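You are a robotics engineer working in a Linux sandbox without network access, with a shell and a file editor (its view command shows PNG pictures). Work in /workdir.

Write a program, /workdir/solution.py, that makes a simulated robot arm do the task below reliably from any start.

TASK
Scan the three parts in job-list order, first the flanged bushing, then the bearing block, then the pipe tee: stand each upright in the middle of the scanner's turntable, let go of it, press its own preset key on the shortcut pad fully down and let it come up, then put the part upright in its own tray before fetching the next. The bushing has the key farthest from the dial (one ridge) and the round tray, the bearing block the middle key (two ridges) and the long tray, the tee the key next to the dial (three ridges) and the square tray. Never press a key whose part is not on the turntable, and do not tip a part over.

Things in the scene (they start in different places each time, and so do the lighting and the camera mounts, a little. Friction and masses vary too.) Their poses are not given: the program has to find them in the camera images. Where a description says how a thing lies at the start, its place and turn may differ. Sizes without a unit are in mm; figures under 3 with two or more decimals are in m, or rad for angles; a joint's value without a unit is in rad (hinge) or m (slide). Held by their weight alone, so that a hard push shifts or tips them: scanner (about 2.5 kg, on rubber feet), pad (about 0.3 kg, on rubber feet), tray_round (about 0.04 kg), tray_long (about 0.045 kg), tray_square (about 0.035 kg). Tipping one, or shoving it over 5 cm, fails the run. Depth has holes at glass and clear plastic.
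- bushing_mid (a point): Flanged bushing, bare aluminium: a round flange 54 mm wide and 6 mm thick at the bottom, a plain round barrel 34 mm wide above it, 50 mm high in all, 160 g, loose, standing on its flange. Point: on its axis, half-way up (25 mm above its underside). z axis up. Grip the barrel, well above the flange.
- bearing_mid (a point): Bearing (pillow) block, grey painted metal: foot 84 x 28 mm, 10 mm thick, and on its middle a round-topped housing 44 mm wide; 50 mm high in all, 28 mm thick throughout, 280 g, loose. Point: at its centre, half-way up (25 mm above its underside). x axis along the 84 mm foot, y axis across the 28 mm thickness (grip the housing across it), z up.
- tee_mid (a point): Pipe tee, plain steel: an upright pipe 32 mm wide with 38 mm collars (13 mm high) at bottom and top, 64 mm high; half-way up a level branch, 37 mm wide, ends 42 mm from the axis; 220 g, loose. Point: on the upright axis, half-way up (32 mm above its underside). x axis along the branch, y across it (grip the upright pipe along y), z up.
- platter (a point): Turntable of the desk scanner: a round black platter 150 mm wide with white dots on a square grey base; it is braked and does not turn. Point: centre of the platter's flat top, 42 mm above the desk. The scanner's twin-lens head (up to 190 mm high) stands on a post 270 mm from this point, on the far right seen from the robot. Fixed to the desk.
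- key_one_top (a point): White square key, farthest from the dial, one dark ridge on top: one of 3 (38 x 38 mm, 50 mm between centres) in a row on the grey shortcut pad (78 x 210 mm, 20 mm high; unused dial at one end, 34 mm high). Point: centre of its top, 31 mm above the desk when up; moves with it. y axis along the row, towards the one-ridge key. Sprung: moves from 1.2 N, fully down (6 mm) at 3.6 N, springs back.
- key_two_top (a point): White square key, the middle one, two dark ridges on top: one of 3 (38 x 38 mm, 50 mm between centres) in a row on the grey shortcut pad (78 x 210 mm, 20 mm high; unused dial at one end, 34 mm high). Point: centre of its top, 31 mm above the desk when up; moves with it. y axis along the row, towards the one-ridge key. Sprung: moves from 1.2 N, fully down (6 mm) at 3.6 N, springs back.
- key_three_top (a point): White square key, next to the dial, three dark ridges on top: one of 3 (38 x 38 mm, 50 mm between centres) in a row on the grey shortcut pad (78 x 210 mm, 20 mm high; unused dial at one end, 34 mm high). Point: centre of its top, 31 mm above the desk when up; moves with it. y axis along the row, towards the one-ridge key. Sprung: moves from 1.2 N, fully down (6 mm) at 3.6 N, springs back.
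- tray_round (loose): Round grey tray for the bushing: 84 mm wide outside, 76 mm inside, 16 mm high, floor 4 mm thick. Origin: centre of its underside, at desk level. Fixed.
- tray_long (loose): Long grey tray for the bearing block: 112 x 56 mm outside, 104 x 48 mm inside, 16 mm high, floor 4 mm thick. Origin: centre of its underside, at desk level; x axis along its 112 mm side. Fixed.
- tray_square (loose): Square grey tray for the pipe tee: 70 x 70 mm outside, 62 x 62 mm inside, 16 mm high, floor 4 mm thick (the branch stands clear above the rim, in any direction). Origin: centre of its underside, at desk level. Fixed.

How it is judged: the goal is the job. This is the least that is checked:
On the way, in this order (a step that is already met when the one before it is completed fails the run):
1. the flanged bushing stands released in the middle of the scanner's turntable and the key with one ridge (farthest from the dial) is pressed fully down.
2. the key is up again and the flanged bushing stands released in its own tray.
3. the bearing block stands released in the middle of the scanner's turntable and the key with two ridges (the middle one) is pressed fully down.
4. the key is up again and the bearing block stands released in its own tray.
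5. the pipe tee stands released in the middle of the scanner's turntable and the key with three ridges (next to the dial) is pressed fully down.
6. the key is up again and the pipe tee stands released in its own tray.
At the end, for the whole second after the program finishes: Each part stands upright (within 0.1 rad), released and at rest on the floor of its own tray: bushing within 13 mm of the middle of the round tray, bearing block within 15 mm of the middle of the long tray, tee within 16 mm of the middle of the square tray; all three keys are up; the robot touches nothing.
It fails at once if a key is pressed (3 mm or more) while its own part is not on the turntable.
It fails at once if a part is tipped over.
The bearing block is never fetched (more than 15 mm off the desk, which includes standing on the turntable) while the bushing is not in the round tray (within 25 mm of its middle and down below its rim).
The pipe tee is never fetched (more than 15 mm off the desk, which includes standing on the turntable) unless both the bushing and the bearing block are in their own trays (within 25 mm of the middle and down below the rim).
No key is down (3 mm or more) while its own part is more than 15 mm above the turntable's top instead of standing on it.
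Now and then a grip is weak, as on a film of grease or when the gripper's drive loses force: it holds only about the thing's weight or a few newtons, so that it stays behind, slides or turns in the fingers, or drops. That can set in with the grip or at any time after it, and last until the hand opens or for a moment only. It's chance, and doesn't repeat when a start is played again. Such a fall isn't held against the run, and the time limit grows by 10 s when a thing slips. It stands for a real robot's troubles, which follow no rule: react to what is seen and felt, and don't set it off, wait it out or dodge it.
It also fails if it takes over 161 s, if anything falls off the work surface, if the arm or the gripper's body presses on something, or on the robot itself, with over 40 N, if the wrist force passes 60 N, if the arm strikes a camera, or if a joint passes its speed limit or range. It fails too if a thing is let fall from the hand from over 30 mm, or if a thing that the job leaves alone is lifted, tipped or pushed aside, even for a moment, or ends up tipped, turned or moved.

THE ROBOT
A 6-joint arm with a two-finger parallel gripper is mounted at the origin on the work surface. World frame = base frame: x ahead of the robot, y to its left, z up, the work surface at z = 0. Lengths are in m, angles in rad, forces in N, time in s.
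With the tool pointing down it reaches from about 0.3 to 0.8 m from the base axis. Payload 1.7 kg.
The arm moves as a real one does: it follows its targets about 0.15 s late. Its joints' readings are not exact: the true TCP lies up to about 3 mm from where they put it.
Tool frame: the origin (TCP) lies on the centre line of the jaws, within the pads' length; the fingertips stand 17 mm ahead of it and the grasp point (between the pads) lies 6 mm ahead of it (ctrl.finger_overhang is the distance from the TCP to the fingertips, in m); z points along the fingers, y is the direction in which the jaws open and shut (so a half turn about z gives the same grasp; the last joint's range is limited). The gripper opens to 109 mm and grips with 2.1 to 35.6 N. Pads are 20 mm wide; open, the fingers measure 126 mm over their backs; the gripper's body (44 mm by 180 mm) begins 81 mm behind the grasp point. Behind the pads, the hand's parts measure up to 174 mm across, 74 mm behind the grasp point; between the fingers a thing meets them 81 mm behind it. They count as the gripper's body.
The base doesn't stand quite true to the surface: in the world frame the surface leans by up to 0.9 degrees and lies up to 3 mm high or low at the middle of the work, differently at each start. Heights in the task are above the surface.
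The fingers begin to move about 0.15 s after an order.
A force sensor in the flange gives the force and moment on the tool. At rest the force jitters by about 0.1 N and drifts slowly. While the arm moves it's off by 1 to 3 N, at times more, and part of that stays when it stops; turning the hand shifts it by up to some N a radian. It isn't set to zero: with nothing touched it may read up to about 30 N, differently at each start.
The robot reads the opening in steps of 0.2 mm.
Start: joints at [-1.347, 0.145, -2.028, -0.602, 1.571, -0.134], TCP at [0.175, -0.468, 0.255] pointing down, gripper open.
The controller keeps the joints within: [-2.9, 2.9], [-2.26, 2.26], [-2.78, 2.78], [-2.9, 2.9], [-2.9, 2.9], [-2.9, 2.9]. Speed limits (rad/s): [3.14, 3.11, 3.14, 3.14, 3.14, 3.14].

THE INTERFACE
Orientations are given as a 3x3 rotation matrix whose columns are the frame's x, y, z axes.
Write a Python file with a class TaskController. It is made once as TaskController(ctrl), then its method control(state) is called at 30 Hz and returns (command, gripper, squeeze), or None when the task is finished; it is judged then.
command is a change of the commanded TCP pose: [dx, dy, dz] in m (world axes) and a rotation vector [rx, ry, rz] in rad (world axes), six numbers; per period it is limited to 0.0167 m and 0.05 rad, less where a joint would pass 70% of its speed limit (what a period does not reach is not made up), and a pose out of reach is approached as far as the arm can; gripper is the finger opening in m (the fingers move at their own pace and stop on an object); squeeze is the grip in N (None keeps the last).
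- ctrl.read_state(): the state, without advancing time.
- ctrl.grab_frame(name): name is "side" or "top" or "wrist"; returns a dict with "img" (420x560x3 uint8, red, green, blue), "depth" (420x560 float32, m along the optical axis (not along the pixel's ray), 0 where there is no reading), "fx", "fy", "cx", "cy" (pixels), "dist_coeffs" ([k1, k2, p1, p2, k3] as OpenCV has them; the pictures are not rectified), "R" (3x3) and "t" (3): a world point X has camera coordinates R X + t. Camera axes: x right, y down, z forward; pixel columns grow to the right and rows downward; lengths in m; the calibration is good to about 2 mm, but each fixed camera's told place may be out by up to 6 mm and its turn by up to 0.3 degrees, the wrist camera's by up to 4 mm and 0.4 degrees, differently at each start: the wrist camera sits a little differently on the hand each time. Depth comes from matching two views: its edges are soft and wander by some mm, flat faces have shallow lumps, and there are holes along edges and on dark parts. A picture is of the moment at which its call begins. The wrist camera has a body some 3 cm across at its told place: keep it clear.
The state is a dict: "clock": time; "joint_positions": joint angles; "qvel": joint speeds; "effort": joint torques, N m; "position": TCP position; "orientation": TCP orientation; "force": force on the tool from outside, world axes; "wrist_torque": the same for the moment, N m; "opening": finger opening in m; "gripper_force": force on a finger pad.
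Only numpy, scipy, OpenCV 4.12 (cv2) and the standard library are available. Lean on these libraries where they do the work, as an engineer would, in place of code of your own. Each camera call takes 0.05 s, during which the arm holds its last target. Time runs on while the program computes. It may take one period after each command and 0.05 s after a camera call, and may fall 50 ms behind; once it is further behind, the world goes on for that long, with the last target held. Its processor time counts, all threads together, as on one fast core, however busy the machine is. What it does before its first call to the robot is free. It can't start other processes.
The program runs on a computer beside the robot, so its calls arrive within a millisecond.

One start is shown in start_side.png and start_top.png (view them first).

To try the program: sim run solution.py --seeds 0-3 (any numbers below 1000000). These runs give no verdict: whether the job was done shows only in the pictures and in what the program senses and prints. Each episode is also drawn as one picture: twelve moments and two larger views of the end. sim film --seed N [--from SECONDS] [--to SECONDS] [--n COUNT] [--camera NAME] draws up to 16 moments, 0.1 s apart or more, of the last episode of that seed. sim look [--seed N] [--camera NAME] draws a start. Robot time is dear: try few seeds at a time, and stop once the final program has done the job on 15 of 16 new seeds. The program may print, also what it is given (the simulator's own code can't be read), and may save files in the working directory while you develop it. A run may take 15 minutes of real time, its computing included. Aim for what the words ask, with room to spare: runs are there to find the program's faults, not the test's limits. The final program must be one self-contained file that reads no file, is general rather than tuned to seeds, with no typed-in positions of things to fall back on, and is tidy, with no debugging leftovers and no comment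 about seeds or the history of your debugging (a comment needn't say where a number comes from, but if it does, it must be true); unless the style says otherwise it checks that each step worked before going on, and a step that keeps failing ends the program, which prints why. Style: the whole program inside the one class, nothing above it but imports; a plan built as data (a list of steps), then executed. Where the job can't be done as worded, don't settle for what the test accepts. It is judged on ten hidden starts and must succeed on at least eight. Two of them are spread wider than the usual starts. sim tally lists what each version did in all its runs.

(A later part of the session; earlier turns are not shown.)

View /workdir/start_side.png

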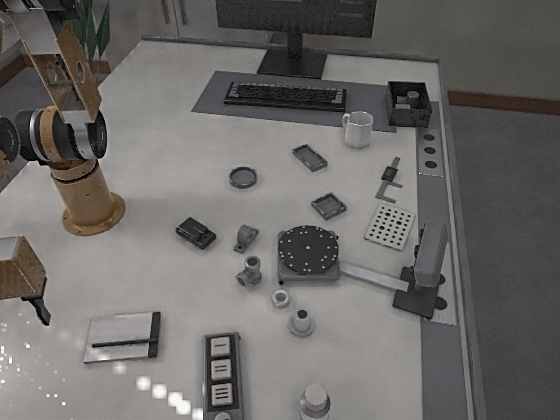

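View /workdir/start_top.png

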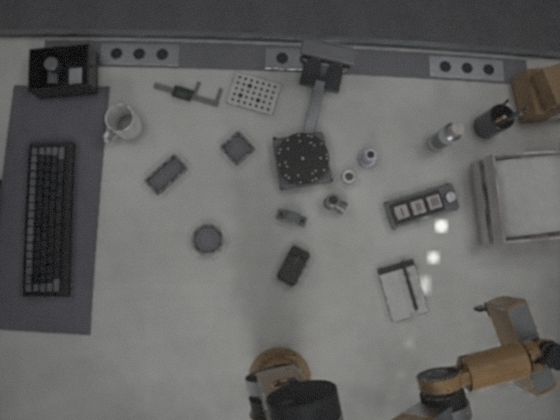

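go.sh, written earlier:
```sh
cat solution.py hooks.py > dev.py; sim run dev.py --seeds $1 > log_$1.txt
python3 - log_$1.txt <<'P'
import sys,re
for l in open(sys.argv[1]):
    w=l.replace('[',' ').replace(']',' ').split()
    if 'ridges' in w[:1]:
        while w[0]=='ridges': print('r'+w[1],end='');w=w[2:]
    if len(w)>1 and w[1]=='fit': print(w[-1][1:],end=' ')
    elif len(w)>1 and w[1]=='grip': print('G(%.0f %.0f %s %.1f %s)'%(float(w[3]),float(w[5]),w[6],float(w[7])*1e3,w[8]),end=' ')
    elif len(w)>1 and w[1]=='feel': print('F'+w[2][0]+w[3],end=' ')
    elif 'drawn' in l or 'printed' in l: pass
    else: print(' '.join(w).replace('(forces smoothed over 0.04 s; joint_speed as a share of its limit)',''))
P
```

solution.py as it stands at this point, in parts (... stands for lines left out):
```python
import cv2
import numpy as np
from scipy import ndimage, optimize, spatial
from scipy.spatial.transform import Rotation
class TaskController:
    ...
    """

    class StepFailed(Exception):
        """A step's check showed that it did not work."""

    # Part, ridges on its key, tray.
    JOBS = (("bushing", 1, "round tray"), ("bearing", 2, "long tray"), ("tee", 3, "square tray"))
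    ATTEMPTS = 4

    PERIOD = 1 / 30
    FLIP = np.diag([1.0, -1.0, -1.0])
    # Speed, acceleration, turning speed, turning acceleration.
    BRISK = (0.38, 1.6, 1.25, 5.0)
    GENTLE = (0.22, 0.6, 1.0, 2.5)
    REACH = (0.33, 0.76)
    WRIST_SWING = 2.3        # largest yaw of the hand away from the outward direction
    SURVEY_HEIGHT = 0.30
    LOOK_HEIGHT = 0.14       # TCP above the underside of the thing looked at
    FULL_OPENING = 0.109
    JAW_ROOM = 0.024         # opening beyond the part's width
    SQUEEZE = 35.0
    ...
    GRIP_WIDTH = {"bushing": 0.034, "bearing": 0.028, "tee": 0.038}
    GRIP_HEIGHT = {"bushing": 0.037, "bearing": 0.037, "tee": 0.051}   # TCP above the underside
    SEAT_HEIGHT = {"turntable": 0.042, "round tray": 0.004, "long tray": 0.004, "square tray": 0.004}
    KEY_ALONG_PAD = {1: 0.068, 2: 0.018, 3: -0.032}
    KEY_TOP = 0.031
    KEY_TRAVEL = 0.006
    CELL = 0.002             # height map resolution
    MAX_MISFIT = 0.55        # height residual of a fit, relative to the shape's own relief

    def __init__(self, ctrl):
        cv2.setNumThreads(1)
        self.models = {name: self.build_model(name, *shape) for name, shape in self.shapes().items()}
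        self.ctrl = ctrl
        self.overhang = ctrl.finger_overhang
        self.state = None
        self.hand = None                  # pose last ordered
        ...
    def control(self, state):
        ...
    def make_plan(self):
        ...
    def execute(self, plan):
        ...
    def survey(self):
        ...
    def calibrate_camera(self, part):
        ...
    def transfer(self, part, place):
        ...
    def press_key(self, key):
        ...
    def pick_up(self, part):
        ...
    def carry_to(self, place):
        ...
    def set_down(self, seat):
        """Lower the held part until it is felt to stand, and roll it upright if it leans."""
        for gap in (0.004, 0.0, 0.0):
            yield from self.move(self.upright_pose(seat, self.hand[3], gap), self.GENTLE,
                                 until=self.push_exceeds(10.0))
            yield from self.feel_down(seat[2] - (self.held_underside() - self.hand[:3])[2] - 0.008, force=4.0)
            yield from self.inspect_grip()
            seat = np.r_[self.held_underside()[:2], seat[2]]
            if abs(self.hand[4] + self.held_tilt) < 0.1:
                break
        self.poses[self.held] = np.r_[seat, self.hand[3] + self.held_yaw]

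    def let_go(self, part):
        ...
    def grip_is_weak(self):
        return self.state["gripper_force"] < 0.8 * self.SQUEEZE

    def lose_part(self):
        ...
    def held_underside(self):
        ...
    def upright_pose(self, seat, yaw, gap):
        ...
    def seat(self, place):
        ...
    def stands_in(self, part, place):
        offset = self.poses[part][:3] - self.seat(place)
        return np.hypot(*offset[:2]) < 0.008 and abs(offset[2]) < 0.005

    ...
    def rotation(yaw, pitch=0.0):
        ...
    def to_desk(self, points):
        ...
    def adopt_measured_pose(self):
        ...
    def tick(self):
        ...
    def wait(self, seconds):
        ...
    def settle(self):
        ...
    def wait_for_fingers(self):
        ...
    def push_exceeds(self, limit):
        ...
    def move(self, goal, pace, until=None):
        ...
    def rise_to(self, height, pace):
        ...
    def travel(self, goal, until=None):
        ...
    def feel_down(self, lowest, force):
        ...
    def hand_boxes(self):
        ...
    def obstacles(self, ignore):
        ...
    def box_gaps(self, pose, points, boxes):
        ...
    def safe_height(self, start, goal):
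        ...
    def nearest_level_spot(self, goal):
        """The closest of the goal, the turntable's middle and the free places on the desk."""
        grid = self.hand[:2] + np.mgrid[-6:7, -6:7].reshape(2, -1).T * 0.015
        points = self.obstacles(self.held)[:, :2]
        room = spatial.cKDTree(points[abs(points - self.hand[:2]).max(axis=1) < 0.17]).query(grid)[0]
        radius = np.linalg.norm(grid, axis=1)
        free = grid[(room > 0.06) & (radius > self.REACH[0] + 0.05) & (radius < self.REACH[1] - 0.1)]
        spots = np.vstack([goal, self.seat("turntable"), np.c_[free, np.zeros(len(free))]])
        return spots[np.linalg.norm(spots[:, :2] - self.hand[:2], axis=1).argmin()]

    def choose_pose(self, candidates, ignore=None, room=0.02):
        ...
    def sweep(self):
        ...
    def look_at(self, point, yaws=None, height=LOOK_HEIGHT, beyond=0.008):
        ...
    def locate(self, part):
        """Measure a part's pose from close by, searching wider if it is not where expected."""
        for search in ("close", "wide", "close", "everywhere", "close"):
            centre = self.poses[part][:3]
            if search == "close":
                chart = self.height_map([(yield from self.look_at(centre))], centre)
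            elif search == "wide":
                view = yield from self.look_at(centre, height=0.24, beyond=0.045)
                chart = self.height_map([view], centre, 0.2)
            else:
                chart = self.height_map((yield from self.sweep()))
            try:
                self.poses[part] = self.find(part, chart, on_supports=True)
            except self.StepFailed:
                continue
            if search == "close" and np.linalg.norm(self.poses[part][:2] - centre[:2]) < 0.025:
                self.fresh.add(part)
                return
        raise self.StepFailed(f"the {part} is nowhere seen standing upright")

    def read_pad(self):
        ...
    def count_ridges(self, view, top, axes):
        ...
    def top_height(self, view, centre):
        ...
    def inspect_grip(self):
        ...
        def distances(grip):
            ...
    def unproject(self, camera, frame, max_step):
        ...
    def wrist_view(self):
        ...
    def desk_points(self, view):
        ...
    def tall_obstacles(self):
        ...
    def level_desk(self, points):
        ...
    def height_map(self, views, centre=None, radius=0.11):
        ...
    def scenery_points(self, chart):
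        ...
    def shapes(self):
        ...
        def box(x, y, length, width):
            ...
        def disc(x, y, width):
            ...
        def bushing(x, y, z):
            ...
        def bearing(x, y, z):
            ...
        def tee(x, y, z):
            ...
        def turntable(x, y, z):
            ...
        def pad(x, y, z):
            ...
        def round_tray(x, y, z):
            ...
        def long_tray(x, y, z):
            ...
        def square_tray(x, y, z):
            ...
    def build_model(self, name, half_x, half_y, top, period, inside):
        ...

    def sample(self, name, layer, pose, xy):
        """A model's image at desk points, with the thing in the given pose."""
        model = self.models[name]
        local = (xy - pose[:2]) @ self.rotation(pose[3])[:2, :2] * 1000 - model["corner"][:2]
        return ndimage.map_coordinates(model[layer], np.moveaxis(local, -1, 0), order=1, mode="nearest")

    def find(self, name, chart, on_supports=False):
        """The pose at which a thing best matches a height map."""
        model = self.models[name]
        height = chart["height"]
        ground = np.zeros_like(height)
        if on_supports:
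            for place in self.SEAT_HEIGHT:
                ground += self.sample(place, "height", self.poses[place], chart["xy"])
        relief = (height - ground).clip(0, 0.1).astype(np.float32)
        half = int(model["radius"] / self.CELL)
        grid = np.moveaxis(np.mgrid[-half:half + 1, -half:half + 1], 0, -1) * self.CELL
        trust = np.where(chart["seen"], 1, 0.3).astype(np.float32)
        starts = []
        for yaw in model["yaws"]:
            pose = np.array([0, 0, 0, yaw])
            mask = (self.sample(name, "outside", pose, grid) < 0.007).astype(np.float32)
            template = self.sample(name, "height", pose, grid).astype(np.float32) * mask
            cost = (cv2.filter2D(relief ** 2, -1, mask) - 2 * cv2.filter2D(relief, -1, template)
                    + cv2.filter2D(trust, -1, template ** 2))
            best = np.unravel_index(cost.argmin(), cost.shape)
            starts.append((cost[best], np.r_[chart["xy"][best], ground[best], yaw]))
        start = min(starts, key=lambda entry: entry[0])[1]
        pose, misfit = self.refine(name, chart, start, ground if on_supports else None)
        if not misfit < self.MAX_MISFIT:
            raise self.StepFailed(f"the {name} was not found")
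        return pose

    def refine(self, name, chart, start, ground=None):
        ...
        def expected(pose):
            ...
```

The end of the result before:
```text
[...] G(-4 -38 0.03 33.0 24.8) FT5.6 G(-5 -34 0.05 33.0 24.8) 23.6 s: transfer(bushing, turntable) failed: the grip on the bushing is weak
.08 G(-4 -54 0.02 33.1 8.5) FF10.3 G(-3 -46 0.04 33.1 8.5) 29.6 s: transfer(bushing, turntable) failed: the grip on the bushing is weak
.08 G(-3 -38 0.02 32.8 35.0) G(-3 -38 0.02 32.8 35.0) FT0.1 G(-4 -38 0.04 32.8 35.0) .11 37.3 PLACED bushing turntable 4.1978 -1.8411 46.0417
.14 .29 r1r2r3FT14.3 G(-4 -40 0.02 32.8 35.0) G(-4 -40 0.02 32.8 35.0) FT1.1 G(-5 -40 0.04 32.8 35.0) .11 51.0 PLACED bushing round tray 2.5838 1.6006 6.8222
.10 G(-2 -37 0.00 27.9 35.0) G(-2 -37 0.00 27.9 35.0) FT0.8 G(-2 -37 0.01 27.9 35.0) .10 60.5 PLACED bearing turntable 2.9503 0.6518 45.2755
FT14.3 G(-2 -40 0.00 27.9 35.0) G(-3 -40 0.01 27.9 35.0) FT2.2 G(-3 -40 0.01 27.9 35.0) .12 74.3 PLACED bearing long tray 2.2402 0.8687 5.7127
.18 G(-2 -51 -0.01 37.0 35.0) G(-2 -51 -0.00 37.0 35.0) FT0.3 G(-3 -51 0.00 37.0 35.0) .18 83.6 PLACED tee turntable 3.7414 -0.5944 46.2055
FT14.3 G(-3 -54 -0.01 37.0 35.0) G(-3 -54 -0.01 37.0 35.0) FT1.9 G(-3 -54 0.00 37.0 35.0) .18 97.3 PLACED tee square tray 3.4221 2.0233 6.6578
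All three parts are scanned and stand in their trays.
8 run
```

```bash
cd /workdir; cat > x.py <<'E'
import pickle,numpy as np,types,glob
from solution import TaskController as T
t=T(types.SimpleNamespace(finger_overhang=.017));t.MAX_MISFIT=99
o=t.refine;last=[]
def rf(*a):
    r=o(*a);last.append(r[1]);return r
t.refine=rf
for i in('576004','482399'):
    L,t.poses,t.scenery,_=pickle.load(open(f'data/r{i}.pkl','rb'))
    for _,tm,c in pickle.load(open(f'data/c{i}.pkl','rb')):
        if c['height'].shape[0]>200: continue
        last.clear()
        for p in t.GRIP_WIDTH:
            try:t.find(p,c,True)
            except Exception: pass
        print('%.0f'%tm,np.round(last,2),end='; ')
    print()
for f in glob.glob('data/r*'):
    L=pickle.load(open(f,'rb'))[0];print(abs(L[:,-6:]).max(0).round(2))
E
python3 x.py
cp hooks.py hooks0.py; cat >> hooks.py <<'E'
    t0=None;n=0
    def grip_is_weak(s):
        return super().grip_is_weak() or (s.t0 is not None and s.state['clock']>s.t0)
    def carry_to(s,place):
        s.n+=1
        if s.n in(1,3,6,9): s.t0=s.state['clock']+(0.9 if s.n==1 else 1.3)
        r=yield from super().carry_to(place); return r
    def let_go(s,part):
        yield from super().let_go(part)
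        if s.t0 and s.n in(3,6): s.poses[part][1]+=0.13 if s.n==3 else -0.33
        s.t0=None
E
bash go.sh 16-17; cp hooks0.py hooks.py
```

```text
16 [0.12 0.32 0.14]; 18 [0.09 0.3  0.11]; 24 [0.08 0.29 0.34]; 30 [0.08 0.3  0.34]; 37 [0.11 0.33 0.34]; 39 [ inf 0.58 0.58]; 51 [0.11 0.33 0.32]; 53 [0.34 0.1  0.27]; 61 [0.37 0.1  0.28]; 74 [0.4  0.12 0.3 ]; 76 [ inf 0.31 0.18]; 84 [ inf  inf 0.18]; 97 [ inf  inf 0.18]; 
15 [0.08 0.3  0.37]; 17 [0.09 0.29 0.18]; 24 [0.1 0.3 0.4]; 31 [0.1  0.31 0.35]; 33 [ inf 0.59 0.57]; 43 [0.08 0.3  0.34]; 51 [0.1  0.33 0.36]; 53 [0.33 0.08 0.26]; 61 [0.35 0.1  0.28]; 75 [0.35 0.11  inf]; 76 [ inf  inf 0.15]; 84 [ inf  inf 0.14]; 97 [ inf  inf 0.16]; 
[1.35 0.99 2.47 1.59 1.59 1.5 ]
[1.35 0.9  2.47 1.46 1.58 1.48]
[1.35 1.04 2.65 1.61 1.58 1.5 ]
[1.35 1.03 2.48 1.58 1.58 1.5 ]
[1.35 0.96 2.52 1.64 1.58 1.51]
[1.35 1.02 2.48 1.5  1.59 1.45]
[1.35 0.93 2.54 1.52 1.57 1.4 ]
[1.35 1.01 2.55 1.48 1.59 1.48]
[1.35 1.04 2.56 1.53 1.58 1.38]
[1.35 0.93 2.59 1.56 1.64 1.4 ]
[1.35 0.97 2.55 1.47 1.61 1.48]
[1.35 1.02 2.45 1.48 1.59 1.49]
[1.35 0.99 2.6  1.61 1.6  1.51]
[1.35 1.01 2.63 1.62 1.57 1.47]
[1.35 1.03 2.51 1.64 1.58 1.51]
seed 16: ran (124.12 s, 5.12 s of it while the program computed)
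peaks : {'wrist_N': 19.54, 'joint_speed': 0.48}
id 534014
.12 .15 .21 .17 .13 .32 .34 .37 .10 .09 .10 .12 .19 .14 .12 .33 .33 .37 17.7 camerr 0.0036 0.0008 0.
G(-4 -39 0.02 32.8 35.0) 21.2 LANDING 0.425 -0.1518 0.1018 -1.3473 -0.0018 0.425 -0.1518 0.
G(-4 -39 0.01 32.8 35.0) FT2.4 G(-5 -39 0.03 32.8 35.0) .09 24.9 s: transfer(bushing, turntable) failed: the bushing is not in the middle of the turntable
G(-4 -40 0.02 32.8 35.0) G(-4 -40 0.02 32.8 35.0) FT1.6 G(-5 -40 0.04 32.8 35.0) .10 32.7 PLACED bushing turntable 2.9333 -2.3704 45.0458
.14 .31 r1r2r3FT14.7 G(-3 -39 0.01 32.8 35.0) 42.8 LANDING 0.5007 0.1746 0.1074 0.1842 -0.0054 0.5007 0.1746 0.
G(-3 -39 0.01 32.8 35.0) FT2.3 G(-3 -39 0.03 32.8 35.0) nf .10 .09 48.5 s: transfer(bushing, round tray) failed: the bushing is not in the middle of the round tray
G(-5 -41 0.01 32.8 35.0) G(-4 -41 0.02 32.8 35.0) FT2.6 G(-5 -41 0.03 32.8 35.0) .09 56.5 PLACED bushing round tray 2.8772 0.3062 5.7233
.10 G(-5 -53 0.00 27.7 28.9) FT-0.1 G(-5 -56 0.00 27.7 28.9) 61.6 s: transfer(bearing, turntable) failed: the grip on the bearing is weak
.10 G(-5 -41 0.00 27.9 35.0) G(-5 -41 0.01 27.9 35.0) FT-1.5 G(-6 -44 -0.00 27.9 35.0) .09 69.9 PLACED bearing turntable 5.1799 -0.4601 44.3243
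FT14.8 G(-2 -39 -0.01 27.9 35.0) 79.0 LANDING 0.674 0.2463 0.101 0.3792 0.0057 0.6732 0.255 0.004
G(-2 -39 -0.00 27.9 35.0) FT2.7 G(-2 -39 -0.00 27.9 35.0) .46 .62 nf .12 .10 98.8 PLACED bearing long tray 2.979 1.8778 5.6937
.15 G(-2 -53 0.02 37.0 35.0) G(-1 -52 0.02 37.0 35.0) FT1.8 G(-3 -52 0.05 37.0 35.0) .17 108.7 PLACED tee turntable 1.8639 0.1465 45.0345
FT14.9 G(-3 -53 0.03 37.0 35.0) G(-3 -53 0.03 37.0 35.0) FT2.4 G(-5 -53 0.05 37.0 35.0) .18 122.7 PLACED tee square tray 2.1987 1.6024 6.5079
All three parts are scanned and stand in their trays.
seed 17: ran (135.04 s, 5.39 s of it while the program computed)
peaks : {'wrist_N': 18.49, 'joint_speed': 0.57}
id 639581
.07 .13 .19 .13 .13 .27 .26 .32 .10 .10 .08 .14 .21 .14 .13 .28 .27 .31 17.6 camerr -0.0012 0.0007 0.
G(-4 -39 0.01 32.8 35.0) 21.2 LANDING 0.5755 -0.2694 0.1004 -1.3908 -0.0019 0.5755 -0.2694 0.
G(-4 -39 0.02 32.8 35.0) FT2.9 G(-5 -39 0.03 32.8 35.0) .09 24.8 s: transfer(bushing, turntable) failed: the bushing is not in the middle of the turntable
G(-3 -39 0.01 32.8 35.0) G(-3 -39 0.01 32.8 35.0) FT2.5 G(-4 -39 0.02 32.8 35.0) .08 32.0 PLACED bushing turntable 2.0022 -3.008 44.3059
.13 .30 r1r2r3FT15.5 G(-2 -39 0.01 32.8 35.0) 42.2 LANDING 0.5585 -0.0006 0.1202 0.2081 -0.0021 0.5435 0.0144 0.
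G(-3 -39 0.01 32.8 35.0) FT2.8 G(-3 -39 0.03 32.8 35.0) nf .09 .08 48.2 s: transfer(bushing, round tray) failed: the bushing is not in the middle of the round tray
G(-4 -41 0.01 32.8 35.0) G(-4 -41 0.01 32.8 35.0) FT2.8 G(-4 -41 0.02 32.8 35.0) .10 56.9 PLACED bushing round tray 4.5211 1.8728 6.1036
.09 G(-1 -40 -0.00 27.9 35.0) G(-1 -40 -0.00 27.9 35.0) FT3.0 G(-1 -40 -0.01 27.9 35.0) .11 66.5 PLACED bearing turntable 3.2438 0.0112 44.2198
FT15.7 G(-2 -40 -0.01 27.9 35.0) 75.6 LANDING 0.5901 0.0744 0.1007 0.5456 0.0029 0.5901 0.0744 0.
G(-2 -40 -0.01 27.9 35.0) FT3.3 G(-2 -40 -0.00 27.9 35.0) nf .58 nf .09 .11 94.9 s: transfer(bearing, long tray) failed: the bearing is not in the middle of the long tray
G(0 -38 -0.00 27.9 35.0) G(0 -38 -0.00 27.9 35.0) FT3.3 G(0 -38 -0.00 27.9 35.0) .10 103.2 PLACED bearing long tray 1.7201 -0.7631 5.6069
.18 G(-3 -52 0.02 37.0 35.0) G(-3 -52 0.02 37.0 35.0) FT2.4 G(-4 -52 0.05 37.0 35.0) .17 113.2 PLACED tee turntable 2.8471 -0.4381 44.5542
FT16.0 G(-2 -53 0.03 37.0 35.0) 122.8 LANDING 0.6447 0.079 0.1153 -0.6977 -0.0134 0.6447 0.079 0.
G(-2 -53 0.02 37.0 35.0) FT2.7 G(-3 -53 0.05 37.0 35.0) .18 126.4 s: transfer(tee, square tray) failed: the tee is not in the middle of the square tray
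G(-3 -53 0.03 37.0 35.0) G(-4 -53 0.03 37.0 35.0) FT2.6 G(-5 -53 0.05 37.0 35.0) .17 133.6 PLACED tee square tray 3.1998 -0.4694 6.2131
All three parts are scanned and stand in their trays.
2 run
```

```bash
cd /workdir; python3 - <<'E'
s=open('solution.py').read()
def r(a,b):
    global s
    assert a in s,a
    s=s.replace(a,b)
r('''own relief
''','''own relief
    MAX_CLOSE_MISFIT = {"bushing": 0.23, "bearing": 0.23, "tee": 0.33}   # tells the parts apart
''')
r('def find(self, name, chart, on_supports=False):','def find(self, name, chart, on_supports=False, max_misfit=MAX_MISFIT):')
r('''"""The pose at which a thing best matches a height map."""''','''"""The pose at which a thing best matches a height map. With on_supports it may
        stand on the turntable or in a tray."""''')
r('''        if not misfit < self.MAX_MISFIT:
''','''        if not misfit < max_misfit or pose[2] < chart["level"] + start[2] - 0.008:
''')
r('''            try:
                self.poses[part] = self.find(part, chart, on_supports=True)''','''            limit = self.MAX_CLOSE_MISFIT[part] if search == "close" else self.MAX_MISFIT
            try:
                self.poses[part] = self.find(part, chart, on_supports=True, max_misfit=limit)''')
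r('< 0.8 * self.SQUEEZE','< 0.9 * self.SQUEEZE')
r('< 0.008 and abs(offset[2]) < 0.005','< 0.009 and abs(offset[2]) < 0.008')
r('for gap in (0.004, 0.0, 0.0)','for gap in (0.006, 0.001, 0.001)')
r('''            if abs(self.hand[4] + self.held_tilt) < 0.1:''','''            if abs(self.hand[4] + self.held_tilt) < 0.1 and self.held_underside()[2] < seat[2] + 0.005:''')
r('''            yield from self.feel_down(seat[2] - (self.held_underside() - self.hand[:3])[2] - 0.008, force=4.0)''','''            drop = self.held_underside()[2] - seat[2]
            yield from self.feel_down(self.hand[2] - drop - 0.008, force=4.0)''')
r('REACH = (0.33, 0.76)','REACH = (0.35, 0.76)')
r('self.REACH[0] + 0.05','self.REACH[0] + 0.03')
r('ATTEMPTS = 4','ATTEMPTS = 5')
open('solution.py','w').write(s)
E
rm data/[cf][0-9]*; bash go.sh 100-107 | sed -E 's/G\([^)]* 3(5.0|4.9)\) //g'
```

```text
seed 100: ran (89.13 s, 5.59 s of it while the program computed)
peaks : {'wrist_N': 20.03, 'joint_speed': 0.56}
id 691969
.12 .11 .17 .16 .14 .31 .29 .26 .09 .09 .11 .10 .15 .13 .13 .27 .27 .24 18.3 camerr 0.0039 0.0013 0.
FT4.4 .09 26.9 PLACED bushing turntable 1.5229 -2.7943 44.419
.13 .30 r1r2r3FT13.6 FT4.9 .10 41.2 PLACED bushing round tray 3.1408 2.5333 6.1912
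.10 FT5.1 .11 50.8 PLACED bearing turntable 3.303 1.7805 43.9849
FT13.7 FT5.4 .11 65.0 PLACED bearing long tray 2.5352 2.5545 5.3274
.17 FT4.3 .17 74.7 PLACED tee turntable 0.7589 0.137 44.6587
FT14.0 FT4.9 .17 87.6 PLACED tee square tray 2.509 1.7697 6.2761
All three parts are scanned and stand in their trays.
seed 101: ran (101.12 s, 7.24 s of it while the program computed)
peaks : {'wrist_N': 16.03, 'joint_speed': 0.42}
id 661178
.09 .09 .21 .15 .12 .25 .28 .26 .09 .08 .08 .10 .18 .12 .11 .23 .27 .27 20.1 camerr 0.0034 0.0011 0.
FT5.2 .08 29.0 PLACED bushing turntable 0.6795 -1.9417 43.4708
.11 .29 r1r2r3FT15.1 G(-2 -53 0.02 33.0 13.9) FF11.9 G(-1 -47 0.03 33.1 13.9) 42.4 s: transfer(bushing, round tray) failed: the grip on the bushing is weak
.08 FT5.8 .09 50.9 PLACED bushing round tray 2.8452 -1.6333 5.0271
.08 G(-2 -40 -0.00 27.9 34.8) G(-2 -40 -0.01 27.9 34.8) FT5.8 G(-1 -40 -0.01 27.9 34.8) .08 61.0 PLACED bearing turntable 3.667 0.4907 43.1319
FT15.2 FT6.4 .09 75.0 PLACED bearing long tray 1.6065 1.506 4.1581
.16 FT5.4 .15 85.1 PLACED tee turntable 0.9184 2.1278 43.9725
FT15.3 FT6.2 .16 99.7 PLACED tee square tray 2.0709 2.5054 5.2338
All three parts are scanned and stand in their trays.
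seed 102: ran (91.32 s, 7.02 s of it while the program computed)
peaks : {'wrist_N': 15.38, 'joint_speed': 0.43}
id 637851
.07 .12 .16 .11 .10 .24 .26 .29 .08 .08 .07 .11 .17 .11 .10 .25 .26 .29 20.1 camerr -0.0002 0.0007 0.
FT7.0 .09 27.9 PLACED bushing turntable 1.8532 -2.3191 42.9475
.10 .27 r1r2r3FT11.6 FT7.3 .08 42.5 PLACED bushing round tray 2.3123 1.2663 4.0741
.09 FT7.3 .09 52.6 PLACED bearing turntable 3.2871 -0.2064 42.0344
FT11.7 FT7.6 .11 65.9 PLACED bearing long tray 3.3283 1.7389 3.685
.14 FT7.1 .17 75.0 PLACED tee turntable 2.5193 -0.7658 43.0489
FT12.1 FT7.5 .17 89.8 PLACED tee square tray 2.6435 2.2365 4.6278
All three parts are scanned and stand in their trays.
seed 103: ran (97.46 s, 5.47 s of it while the program computed)
peaks : {'wrist_N': 20.31, 'joint_speed': 0.43}
id 724978
.09 .09 .16 .13 .11 .27 .24 .24 .08 .08 .10 .12 .16 .11 .12 .26 .26 .27 18.3 camerr 0.0035 0.0027 0.
FT7.1 .09 26.9 PLACED bushing turntable 0.2842 -2.1958 42.4573
.10 .27 r1r2r3FT15.1 FT7.5 .08 40.9 PLACED bushing round tray 2.5369 1.8784 3.9896
.08 FT7.3 .09 50.1 PLACED bearing turntable 1.9139 -0.0116 41.9335
FT15.3 G(1 -54 -0.01 27.9 7.6) FF10.7 G(1 -49 -0.02 27.9 7.6) 61.3 s: transfer(bearing, long tray) failed: the grip on the bearing is weak
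.08 FT8.0 .09 70.7 PLACED bearing long tray 1.4615 0.1148 3.0084
.14 FT7.2 .13 81.7 PLACED tee turntable 1.3833 -0.7261 42.5418
FT15.5 FT7.8 .14 96.0 PLACED tee square tray 1.9539 2.179 3.7899
All three parts are scanned and stand in their trays.
seed 104: ran (87.6 s, 5.13 s of it while the program computed)
peaks : {'wrist_N': 14.07, 'joint_speed': 0.63}
id 872527
.10 .13 .18 .15 .13 .24 .34 .30 .10 .09 .09 .10 .17 .13 .12 .24 .33 .29 18.3 camerr 0.0024 0.0004 0.
FT4.5 .08 26.2 PLACED bushing turntable 2.2201 -2.7046 44.2901
.13 .30 r1r2r3FT14.2 FT5.0 .10 39.8 PLACED bushing round tray 2.783 1.0385 6.0304
.10 FT5.2 .10 48.3 PLACED bearing turntable 3.8969 0.2125 43.7294
FT14.5 FT5.4 .10 63.0 PLACED bearing long tray 2.8617 2.2701 5.4794
.16 FT4.8 .16 72.7 PLACED tee turntable 2.7553 1.4395 44.9348
FT14.6 FT5.0 .15 86.2 PLACED tee square tray 3.5898 2.038 6.443
All three parts are scanned and stand in their trays.
seed 105: ran (97.06 s, 3.71 s of it while the program computed)
peaks : {'wrist_N': 16.39, 'joint_speed': 0.46}
id 304818
.10 .08 .13 .12 .13 .25 .42 .26 .09 .09 .09 .09 .14 .11 .13 .25 .39 .26 16.9 camerr 0.0008 0.0038 0.
FT6.4 .09 24.9 PLACED bushing turntable -0.2941 -1.5459 43.2558
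.11 .28 r1r2r3FT15.5 G(-0 -52 -0.00 33.1 7.8) FF12.2 G(-1 -46 -0.00 33.1 7.8) 37.0 s: transfer(bushing, round tray) failed: the grip on the bushing is weak
.08 FT6.9 .09 45.6 PLACED bushing round tray 4.7006 2.1667 4.6269
.09 FT6.6 .08 54.0 PLACED bearing turntable 2.5633 0.9014 42.5335
FT15.5 FT7.8 .09 68.8 PLACED bearing long tray 1.6093 1.6515 3.5785
.14 FT6.2 .16 80.8 PLACED tee turntable 2.3491 1.6829 43.2075
FT15.6 FT7.1 .16 95.6 PLACED tee square tray 1.8719 0.8042 4.694
All three parts are scanned and stand in their trays.
seed 106: ran (98.5 s, 4.52 s of it while the program computed)
peaks : {'wrist_N': 21.57, 'joint_speed': 0.43}
id 962436
.08 .11 .17 .14 .15 .34 .37 .24 .10 .09 .08 .11 .17 .13 .15 .34 .37 .26 17.9 camerr 0.0012 0.001 0.
FT5.5 .10 25.8 PLACED bushing turntable 2.4943 -1.6734 43.9388
.12 .29 r1r2r3FT15.9 FT6.8 .10 40.7 PLACED bushing round tray 2.7186 1.7412 4.6087
.10 FT6.0 .10 50.5 PLACED bearing turntable 2.5153 -0.6879 43.171
FT15.8 G(0 -53 -0.01 27.9 12.7) FF11.5 G(-0 -48 -0.01 27.9 12.7) 61.6 s: transfer(bearing, long tray) failed: the grip on the bearing is weak
.08 FT7.5 .10 71.7 PLACED bearing long tray 2.3432 -1.3083 3.784
.15 FT5.6 .16 82.9 PLACED tee turntable 2.4453 1.746 43.9434
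FT15.8 FT6.6 .15 97.0 PLACED tee square tray 3.441 2.2422 4.8928
All three parts are scanned and stand in their trays.
seed 107: ran (95.42 s, 4.74 s of it while the program computed)
peaks : {'wrist_N': 16.19, 'joint_speed': 0.43}
id 173601
.09 .12 .15 .12 .15 .24 .30 .37 .10 .10 .10 .12 .14 .12 .15 .25 .30 .36 17.7 camerr 0.0011 0.0013 0.
G(-2 -39 0.00 33.0 25.4) FT6.2 G(-2 -37 0.00 33.0 25.4) 22.6 s: transfer(bushing, turntable) failed: the grip on the bushing is weak
.09 FT6.1 .08 31.1 PLACED bushing turntable 3.664 -2.5238 43.1872
.12 .30 r1r2r3FT13.3 FT7.0 .10 45.3 PLACED bushing round tray 2.8712 2.1704 4.5345
.09 FT6.2 .11 56.1 PLACED bearing turntable 2.6403 1.6129 43.2135
FT13.2 FT6.9 .10 70.2 PLACED bearing long tray 2.3235 2.2796 4.3692
.14 FT6.1 .14 78.7 PLACED tee turntable 3.0413 -0.0647 43.5764
FT13.1 FT7.3 .16 93.9 PLACED tee square tray 1.9682 1.9283 4.6556
All three parts are scanned and stand in their trays.
8 run
```

```bash
cd /workdir; sim run solution.py --seeds 108-115 | grep -v drawn; python3 - <<'E'
import cv2,glob,numpy as np,pickle
im=[cv2.imread(glob.glob(f'pics/film_*_{s}.png')[0])[-450:,600:][50:330,70:520] for s in range(100,116)]
cv2.imwrite('pics/m.png',np.vstack([np.hstack(im[i:i+4]) for i in range(0,16,4)]))
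for i in '691969 661178 637851 724978 872527 304818 962436 173601'.split():
    L=pickle.load(open(f'data/r{i}.pkl','rb'))[0]
    print(i,'pad touch while open:',L[(L[:,12]>.045)&(L[:,13]>0),0], 'q3',abs(L[:,-4]).max().round(2))
E
sim tally
```

View /workdir/pics/m.png

```bash
cd /workdir; sed -n 1,250p solution.py
```

```text
seed 108: ran (94.17 s, 5.11 s of it while the program computed)
  peaks (forces smoothed over 0.04 s; joint_speed as a share of its limit): {'wrist_N': 20.67, 'joint_speed': 0.46}
  printed:
    39.5 s: transfer(bushing, round tray) failed: the bushing is not in the middle of the round tray
    All three parts are scanned and stand in their trays.
seed 109: ran (84.98 s, 4.74 s of it while the program computed)
  peaks (forces smoothed over 0.04 s; joint_speed as a share of its limit): {'wrist_N': 26.58, 'joint_speed': 0.59}
  printed:
    All three parts are scanned and stand in their trays.
seed 110: ran (89.4 s, 4.9 s of it while the program computed)
  peaks (forces smoothed over 0.04 s; joint_speed as a share of its limit): {'wrist_N': 17.27, 'joint_speed': 0.52}
  printed:
    All three parts are scanned and stand in their trays.
seed 111: ran (85.31 s, 5.21 s of it while the program computed)
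  peaks (forces smoothed over 0.04 s; joint_speed as a share of its limit): {'wrist_N': 17.99, 'joint_speed': 0.52}
  printed:
    All three parts are scanned and stand in their trays.
seed 112: ran (87.63 s, 4.97 s of it while the program computed)
  peaks (forces smoothed over 0.04 s; joint_speed as a share of its limit): {'wrist_N': 15.78, 'joint_speed': 0.48}
  printed:
    All three parts are scanned and stand in their trays.
seed 113: ran (91.28 s, 4.88 s of it while the program computed)
  peaks (forces smoothed over 0.04 s; joint_speed as a share of its limit): {'wrist_N': 20.89, 'joint_speed': 0.43}
  printed:
    All three parts are scanned and stand in their trays.
seed 114: ran (91.32 s, 4.92 s of it while the program computed)
  peaks (forces smoothed over 0.04 s; joint_speed as a share of its limit): {'wrist_N': 19.82, 'joint_speed': 0.65}
  printed:
    All three parts are scanned and stand in their trays.
seed 115: ran (86.84 s, 4.67 s of it while the program computed)
  peaks (forces smoothed over 0.04 s; joint_speed as a share of its limit): {'wrist_N': 17.8, 'joint_speed': 0.54}
  printed:
    All three parts are scanned and stand in their trays.
8 run
691969 pad touch while open: [] q3 2.44
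661178 pad touch while open: [] q3 2.64
637851 pad touch while open: [] q3 2.62
724978 pad touch while open: [] q3 2.68
872527 pad touch while open: [] q3 2.6
304818 pad touch while open: [] q3 2.53
962436 pad touch while open: [] q3 2.69
173601 pad touch while open: [] q3 2.54
version 1, cap.py: 1 runs, on seeds 0; peak wrist force 0 N, highest fall 0 mm, largest shift of a thing to be left alone 0 mm
version 2, cap.py: 5 runs, on seeds 0-2,5-6; peak wrist force 1 N, highest fall 0 mm, largest shift of a thing to be left alone 0 mm
version 3, dev.py: 1 runs, on seeds 0; peak wrist force 22 N, highest fall 0 mm, largest shift of a thing to be left alone 0 mm
version 4, dev.py: 1 runs, on seeds 1; peak wrist force 17 N, highest fall 0 mm, largest shift of a thing to be left alone 0 mm
version 5, dev.py: 6 runs, on seeds 2-7; peak wrist force 23 N, highest fall 0 mm, largest shift of a thing to be left alone 0 mm
version 6, dev.py: 8 runs, on seeds 8-15; peak wrist force 24 N, highest fall 0 mm, largest shift of a thing to be left alone 0 mm
version 7, dev.py: 2 runs, on seeds 16-17; peak wrist force 20 N, highest fall 0 mm, largest shift of a thing to be left alone 0 mm
version 8, dev.py: 8 runs, on seeds 100-107; peak wrist force 22 N, highest fall 0 mm, largest shift of a thing to be left alone 0 mm
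version 9, solution.py as it stands: 8 runs, on seeds 108-115; peak wrist force 27 N, highest fall 0 mm, largest shift of a thing to be left alone 0 mm
```

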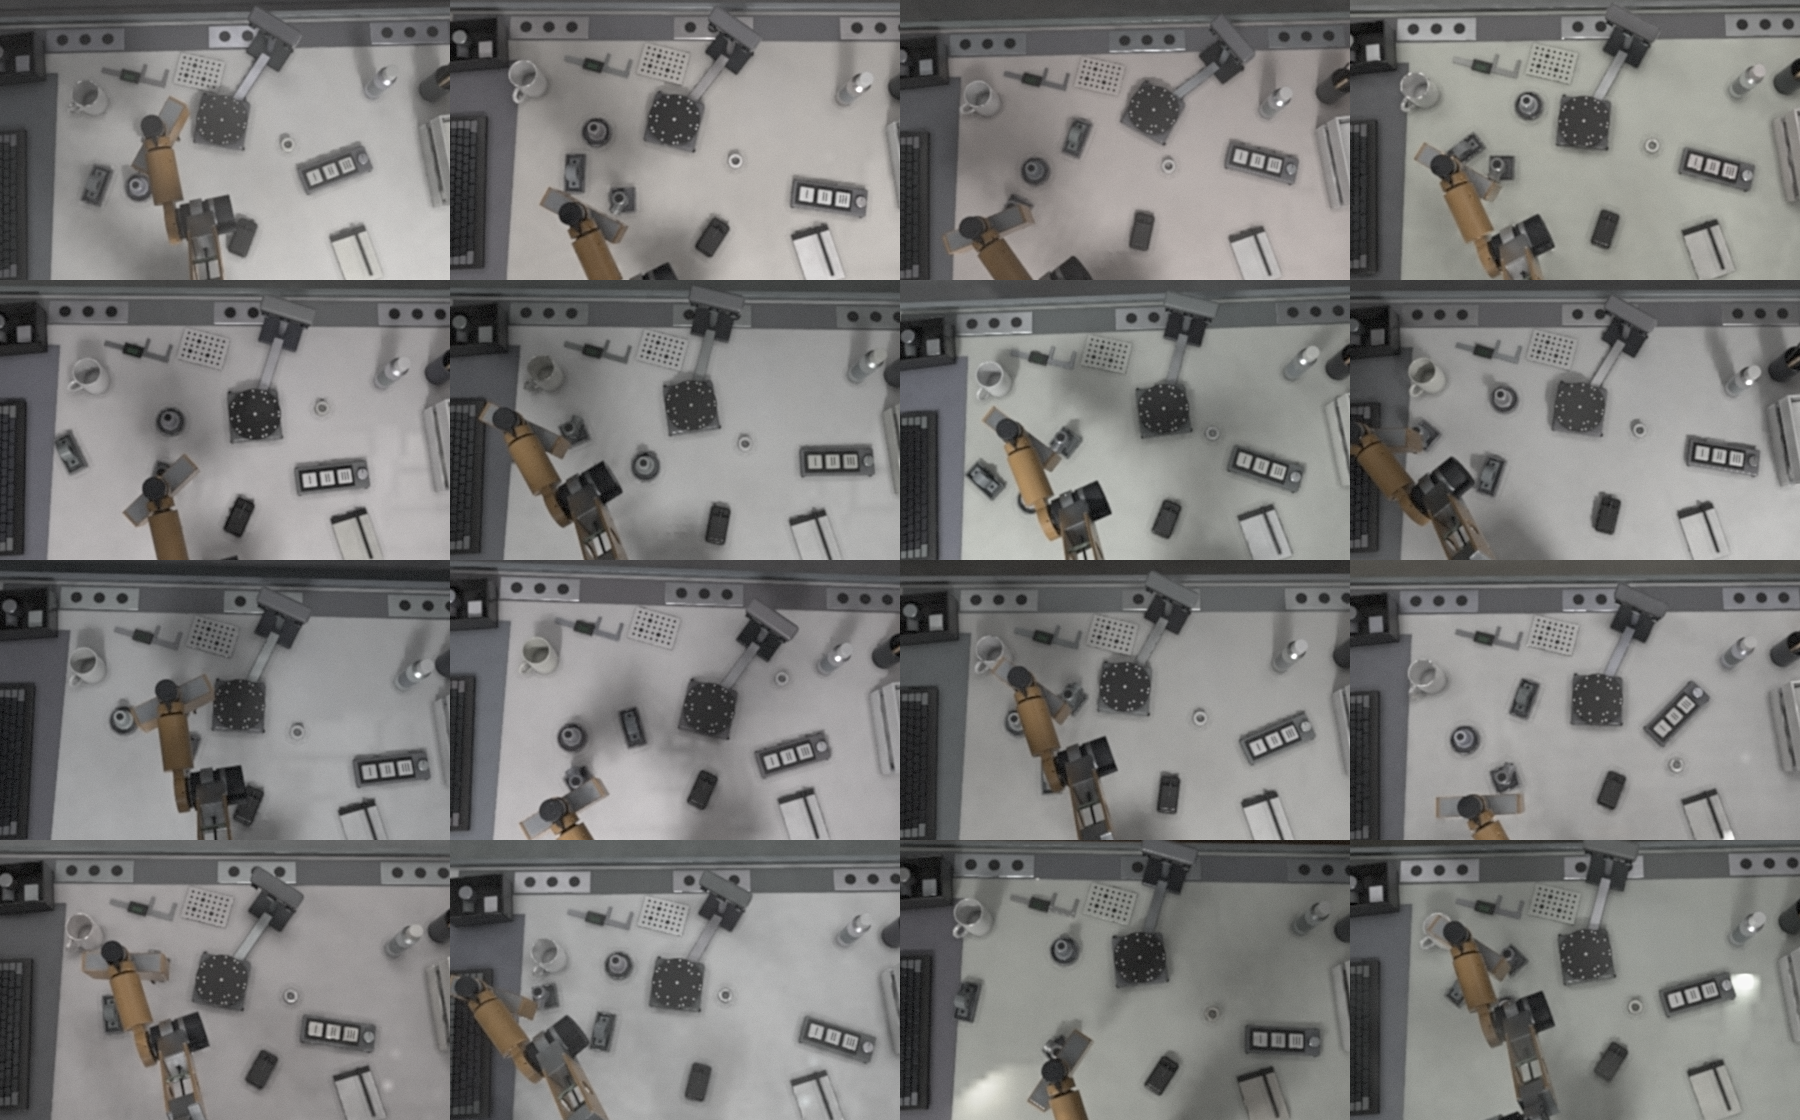

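```text
import cv2
import numpy as np
from scipy import ndimage, optimize, spatial
from scipy.spatial.transform import Rotation


class TaskController:
    """Scans three parts: each goes on the turntable, has its key pressed, and goes to its tray.

    Things are found by fitting their shapes to height maps from the wrist camera.
    Poses are in the desk frame, which is the world frame levelled to the measured desk.
    A thing's pose is (x, y, z, yaw) of the centre of its underside. The hand's pose is
    (x, y, z, yaw, pitch) of the TCP; the hand frame is the tool frame turned z up.
    Methods that take robot time are generators that yield one command per period.
    """

    class StepFailed(Exception):
        """A step's check showed that it did not work."""

    # Part, ridges on its key, tray.
    JOBS = (("bushing", 1, "round tray"), ("bearing", 2, "long tray"), ("tee", 3, "square tray"))
    ATTEMPTS = 5

    PERIOD = 1 / 30
    FLIP = np.diag([1.0, -1.0, -1.0])
    # Speed, acceleration, turning speed, turning acceleration.
    BRISK = (0.38, 1.6, 1.25, 5.0)
    GENTLE = (0.22, 0.6, 1.0, 2.5)
    REACH = (0.35, 0.76)
    WRIST_SWING = 2.3        # largest yaw of the hand away from the outward direction
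    SURVEY_HEIGHT = 0.30
    LOOK_HEIGHT = 0.14       # TCP above the underside of the thing looked at
    FULL_OPENING = 0.109
    JAW_ROOM = 0.024         # opening beyond the part's width
    SQUEEZE = 35.0
    # The tee's upright is gripped at its top collar, where the pads lie flat against it.
    GRIP_WIDTH = {"bushing": 0.034, "bearing": 0.028, "tee": 0.038}
    GRIP_HEIGHT = {"bushing": 0.037, "bearing": 0.037, "tee": 0.051}   # TCP above the underside
    SEAT_HEIGHT = {"turntable": 0.042, "round tray": 0.004, "long tray": 0.004, "square tray": 0.004}
    KEY_ALONG_PAD = {1: 0.068, 2: 0.018, 3: -0.032}
    KEY_TOP = 0.031
    KEY_TRAVEL = 0.006
    CELL = 0.002             # height map resolution
    MAX_MISFIT = 0.55        # height residual of a fit, relative to the shape's own relief
    MAX_CLOSE_MISFIT = {"bushing": 0.23, "bearing": 0.23, "tee": 0.33}   # tells the parts apart

    def __init__(self, ctrl):
        cv2.setNumThreads(1)
        self.models = {name: self.build_model(name, *shape) for name, shape in self.shapes().items()}
        self.ctrl = ctrl
        self.overhang = ctrl.finger_overhang
        self.state = None
        self.hand = None                  # pose last ordered
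        self.sent = None                  # the same as world position and orientation
        self.opening = self.FULL_OPENING
        self.held = None                  # name of the part in the hand
        self.held_offset = None           # its underside, in the hand frame
        self.held_yaw = self.held_tilt = 0.0
        self.desk_rotation, self.desk_origin = np.eye(3), np.zeros(3)
        self.camera_place = None          # of the wrist camera in the hand frame, as told
        self.camera_error = np.zeros(3)   # correction to that place
        self.rays = {}
        self.survey_views = []
        self.tall_points = None           # world points from the fixed cameras
        self.scenery = None               # obstacle points other than the three parts
        self.poses = {}
        self.fresh = set()                # parts seen from close by and not touched since
        self.keys = {}
        self.routine = self.execute(self.make_plan())

    def control(self, state):
        self.state = state
        return next(self.routine, None)

    # ------------------------------------------------------------------ plan

    def make_plan(self):
        plan = [(self.survey,), (self.calibrate_camera, self.JOBS[0][0])]
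        for part, key, tray in self.JOBS:
            plan += [(self.transfer, part, "turntable"),
                     (self.press_key, key),
                     (self.transfer, part, tray)]
        return plan

    def execute(self, plan):
        self.adopt_measured_pose()
        for action, *arguments in plan:
            label = f"{action.__name__}({', '.join(map(str, arguments))})"
            for _ in range(self.ATTEMPTS):
                try:
                    yield from action(*arguments)
                    break
                except self.StepFailed as failure:
                    reason = str(failure)
                    print(f"{self.state['clock']:.1f} s: {label} failed: {reason}")
            else:
                print(f"Stopping, {label} keeps failing: {reason}")
                return
        print("All three parts are scanned and stand in their trays.")

    # ----------------------------------------------------------------- steps

    def survey(self):
        """Sweep the wrist camera over the reachable desk and find everything."""
        if self.tall_points is None:
            self.tall_points = self.tall_obstacles()
        self.survey_views = yield from self.sweep()
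        self.level_desk(np.vstack([view["points"][::40] for view in self.survey_views]))
        self.adopt_measured_pose()
        chart = self.height_map(self.survey_views)
        for name in self.models:
            self.poses[name] = self.find(name, chart)
        self.scenery = self.scenery_points(chart)

    def calibrate_camera(self, part):
        """View a part with the hand turned both ways: the disagreement is the camera's offset."""
        centre = self.poses[part][:3]
        sightings = []
        for side in (1, -1):
            yaw = np.arctan2(centre[1], centre[0]) + side * 1.2
            view = yield from self.look_at(centre, yaws=[yaw])
            pose = self.find(part, self.height_map([view], centre))
            sightings.append((pose, self.rotation(yaw)[:2, :2]))
        (first, first_turn), (second, second_turn) = sightings
        error = np.linalg.solve(first_turn - second_turn, second[:2] - first[:2])
        if np.linalg.norm(error) > 0.012:
            raise self.StepFailed(f"two views of the {part} disagree")
        self.camera_error[:2] += error
        chart = self.height_map(self.survey_views)
        for name, pose in self.poses.items():
            self.poses[name] = self.refine(name, chart, pose)[0]
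        self.scenery = self.scenery_points(chart)
        self.poses[part] = second + np.r_[second_turn @ error, 0, 0]
        self.fresh.add(part)

    def transfer(self, part, place):
        """Stand a part in the middle of a place, and see that it is there."""
        if part not in self.fresh:
            yield from self.locate(part)
        if self.stands_in(part, place):
            return
        self.fresh.discard(part)
        try:
            yield from self.pick_up(part)
            seat = yield from self.carry_to(place)
            yield from self.set_down(seat)
        except self.StepFailed:
            yield from self.let_go(part)
            raise
        yield from self.let_go(part)
        yield from self.locate(part)
        if not self.stands_in(part, place):
            raise self.StepFailed(f"the {part} is not in the middle of the {place}")

    def press_key(self, key):
        """Push a key to its stop with the shut fingers, and see that it comes up again."""
        self.opening = 0.0
        if not self.keys:
            yield from self.read_pad()
        top = self.keys[key]
        touch = top + [0, 0, self.overhang]
        yaws = self.poses["pad"][3] + np.arange(4) * np.pi / 2
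        above = self.choose_pose([np.r_[touch + [0, 0, 0.007], yaw, 0] for yaw in yaws], room=0.004)
        yield from self.travel(above)
        stopped = yield from self.feel_down(touch[2] - self.KEY_TRAVEL - 0.008, force=7.5)
        yield from self.wait(0.25)
        depth = touch[2] - self.to_desk(self.state["position"])[2]
        yield from self.move(above, self.GENTLE)
        if not stopped or depth < self.KEY_TRAVEL - 0.005:
            self.keys = {}
            raise self.StepFailed("the key's stop was not felt where it should be")
        view = yield from self.look_at(top - [0, 0, self.KEY_TOP])
        if not self.top_height(view, top) > top[2] - self.KEY_TRAVEL / 2:
            raise self.StepFailed("the key did not come up")

    # -------------------------------------------------------------- handling

    def pick_up(self, part):
        """Grip a part and lift it just clear; it is put back if the grip does not hold."""
        pose = self.poses[part]
        self.opening = self.GRIP_WIDTH[part] + self.JAW_ROOM
        turns = np.linspace(0, 2 * np.pi, 36 if part == "bushing" else 2, endpoint=False)
        grasp = self.choose_pose([np.r_[pose[:2], pose[2] + self.GRIP_HEIGHT[part], pose[3] + turn, 0]
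                                  for turn in turns], ignore=part)
        yield from self.travel(grasp + [0, 0, 0.055, 0, 0])
        yield from self.settle()
        if not (yield from self.move(grasp, self.GENTLE, until=self.push_exceeds(10.0))):
            yield from self.rise_to(grasp[2] + 0.055, self.BRISK)
            raise self.StepFailed("the hand met something on its way down")
        self.opening = 0.0
        yield from self.wait_for_fingers()
        if abs(self.state["opening"] - self.GRIP_WIDTH[part]) > 0.004:
            raise self.StepFailed(f"the fingers did not shut on the {part}")
        self.held, self.held_yaw = part, pose[3] - grasp[3]
        yield from self.rise_to(grasp[2] + 0.014, self.GENTLE)
        yield from self.inspect_grip()
        if self.grip_is_weak() or self.held_offset[2] < -self.GRIP_HEIGHT[part] - 0.009:
            yield from self.set_down(np.r_[self.held_underside()[:2], pose[2]])
            raise self.StepFailed(f"the grip on the {part} is weak")

    def carry_to(self, place):
        """Bring the held part above a place, or above the nearest level spot if the grip
        fails on the way. Returns the point where it is to stand."""
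        seat = self.seat(place)
        count = 2 if place == "long tray" else 36
        yaws = self.poses[place][3] + np.linspace(0, 2 * np.pi, count, endpoint=False)
        for _ in range(self.ATTEMPTS):
            above = self.choose_pose([self.upright_pose(seat, yaw, 0.022) for yaw in yaws], self.held)
            arrived = yield from self.travel(above, until=self.grip_is_weak)
            if not arrived and self.grip_is_weak():
                break
            yield from self.inspect_grip()
            if arrived:
                return seat
        spot = self.nearest_level_spot(seat)
        yield from self.travel(above if np.allclose(spot, seat) else
                               self.upright_pose(spot, self.hand[3], 0.018))
        yield from self.inspect_grip()
        return spot

    def set_down(self, seat):
        """Lower the held part until it is felt to stand, and roll it upright if it leans."""
        for gap in (0.006, 0.001, 0.001):
            yield from self.move(self.upright_pose(seat, self.hand[3], gap), self.GENTLE,
                                 until=self.push_exceeds(10.0))
            drop = self.held_underside()[2] - seat[2]
            yield from self.feel_down(self.hand[2] - drop - 0.008, force=4.0)
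            yield from self.inspect_grip()
            seat = np.r_[self.held_underside()[:2], seat[2]]
            if abs(self.hand[4] + self.held_tilt) < 0.1 and self.held_underside()[2] < seat[2] + 0.005:
                break
        self.poses[self.held] = np.r_[seat, self.hand[3] + self.held_yaw]

    def let_go(self, part):
        self.held = None
        self.opening = self.GRIP_WIDTH[part] + self.JAW_ROOM
        yield from self.wait_for_fingers()
        yield from self.rise_to(self.hand[2] + 0.055, self.BRISK)

    def grip_is_weak(self):
        return self.state["gripper_force"] < 0.9 * self.SQUEEZE

    def lose_part(self):
        """Note where to look for the part that has left the hand, and fail the step."""
        part, self.held = self.held, None
        self.poses[part][:3] = np.r_[self.hand[:2], self.SEAT_HEIGHT["turntable"]]
        raise self.StepFailed(f"the {part} slipped out of the fingers")

    def held_underside(self):
        return self.hand[:3] + self.rotation(*self.hand[3:]) @ self.held_offset
```

```bash
cd /workdir; p=$(sim film --seed 108 --from 34 --to 47 --n 16 --camera wrist | awk '{print $2}'); cp $p pics/m.png; rm -rf data cap.py dev.py hooks*.py g.py v.py x.py sl.py go.sh __pycache__; ls
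```

View /workdir/pics/m.png

```text
log_100-107.txt
log_16-17.txt
log_2-7.txt
log_8-15.txt
pics
solution.py
start_side.png
start_top.png
```

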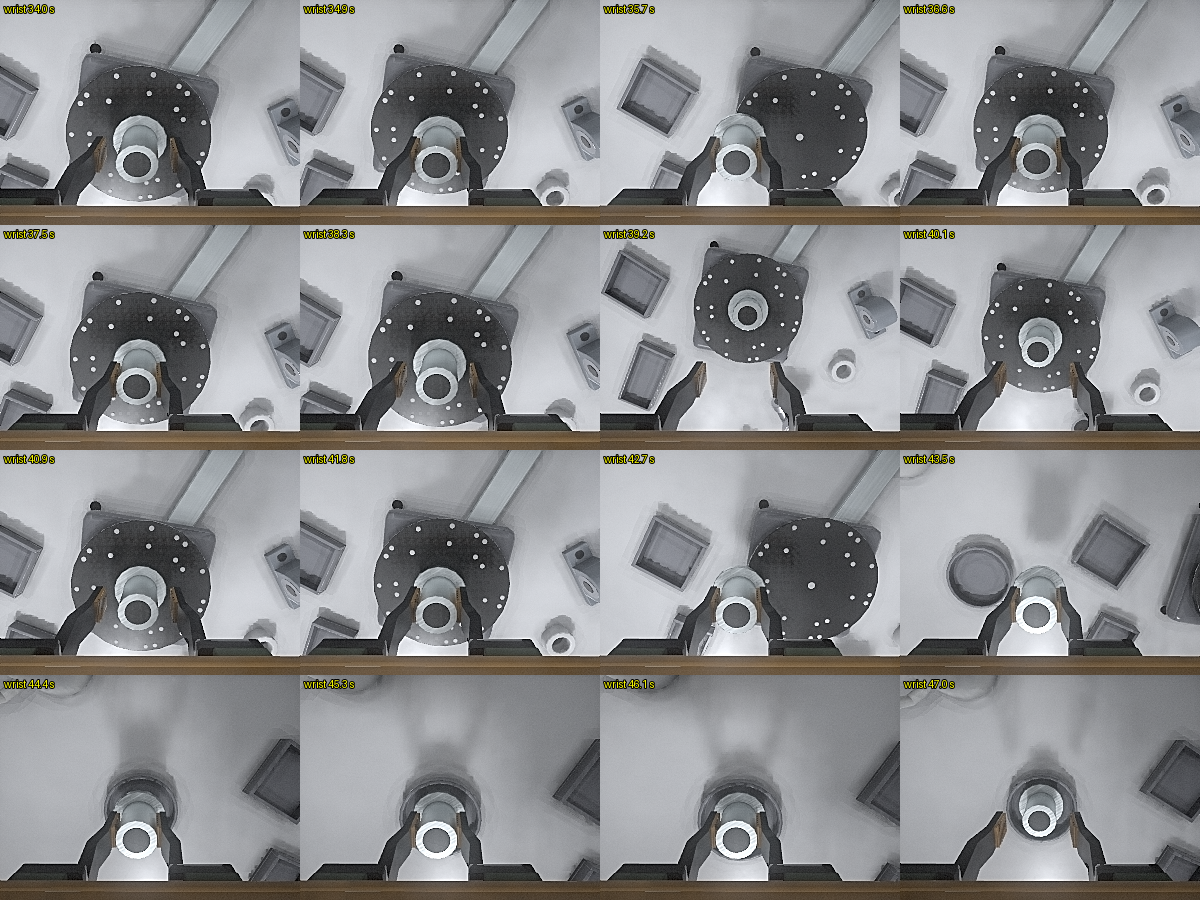

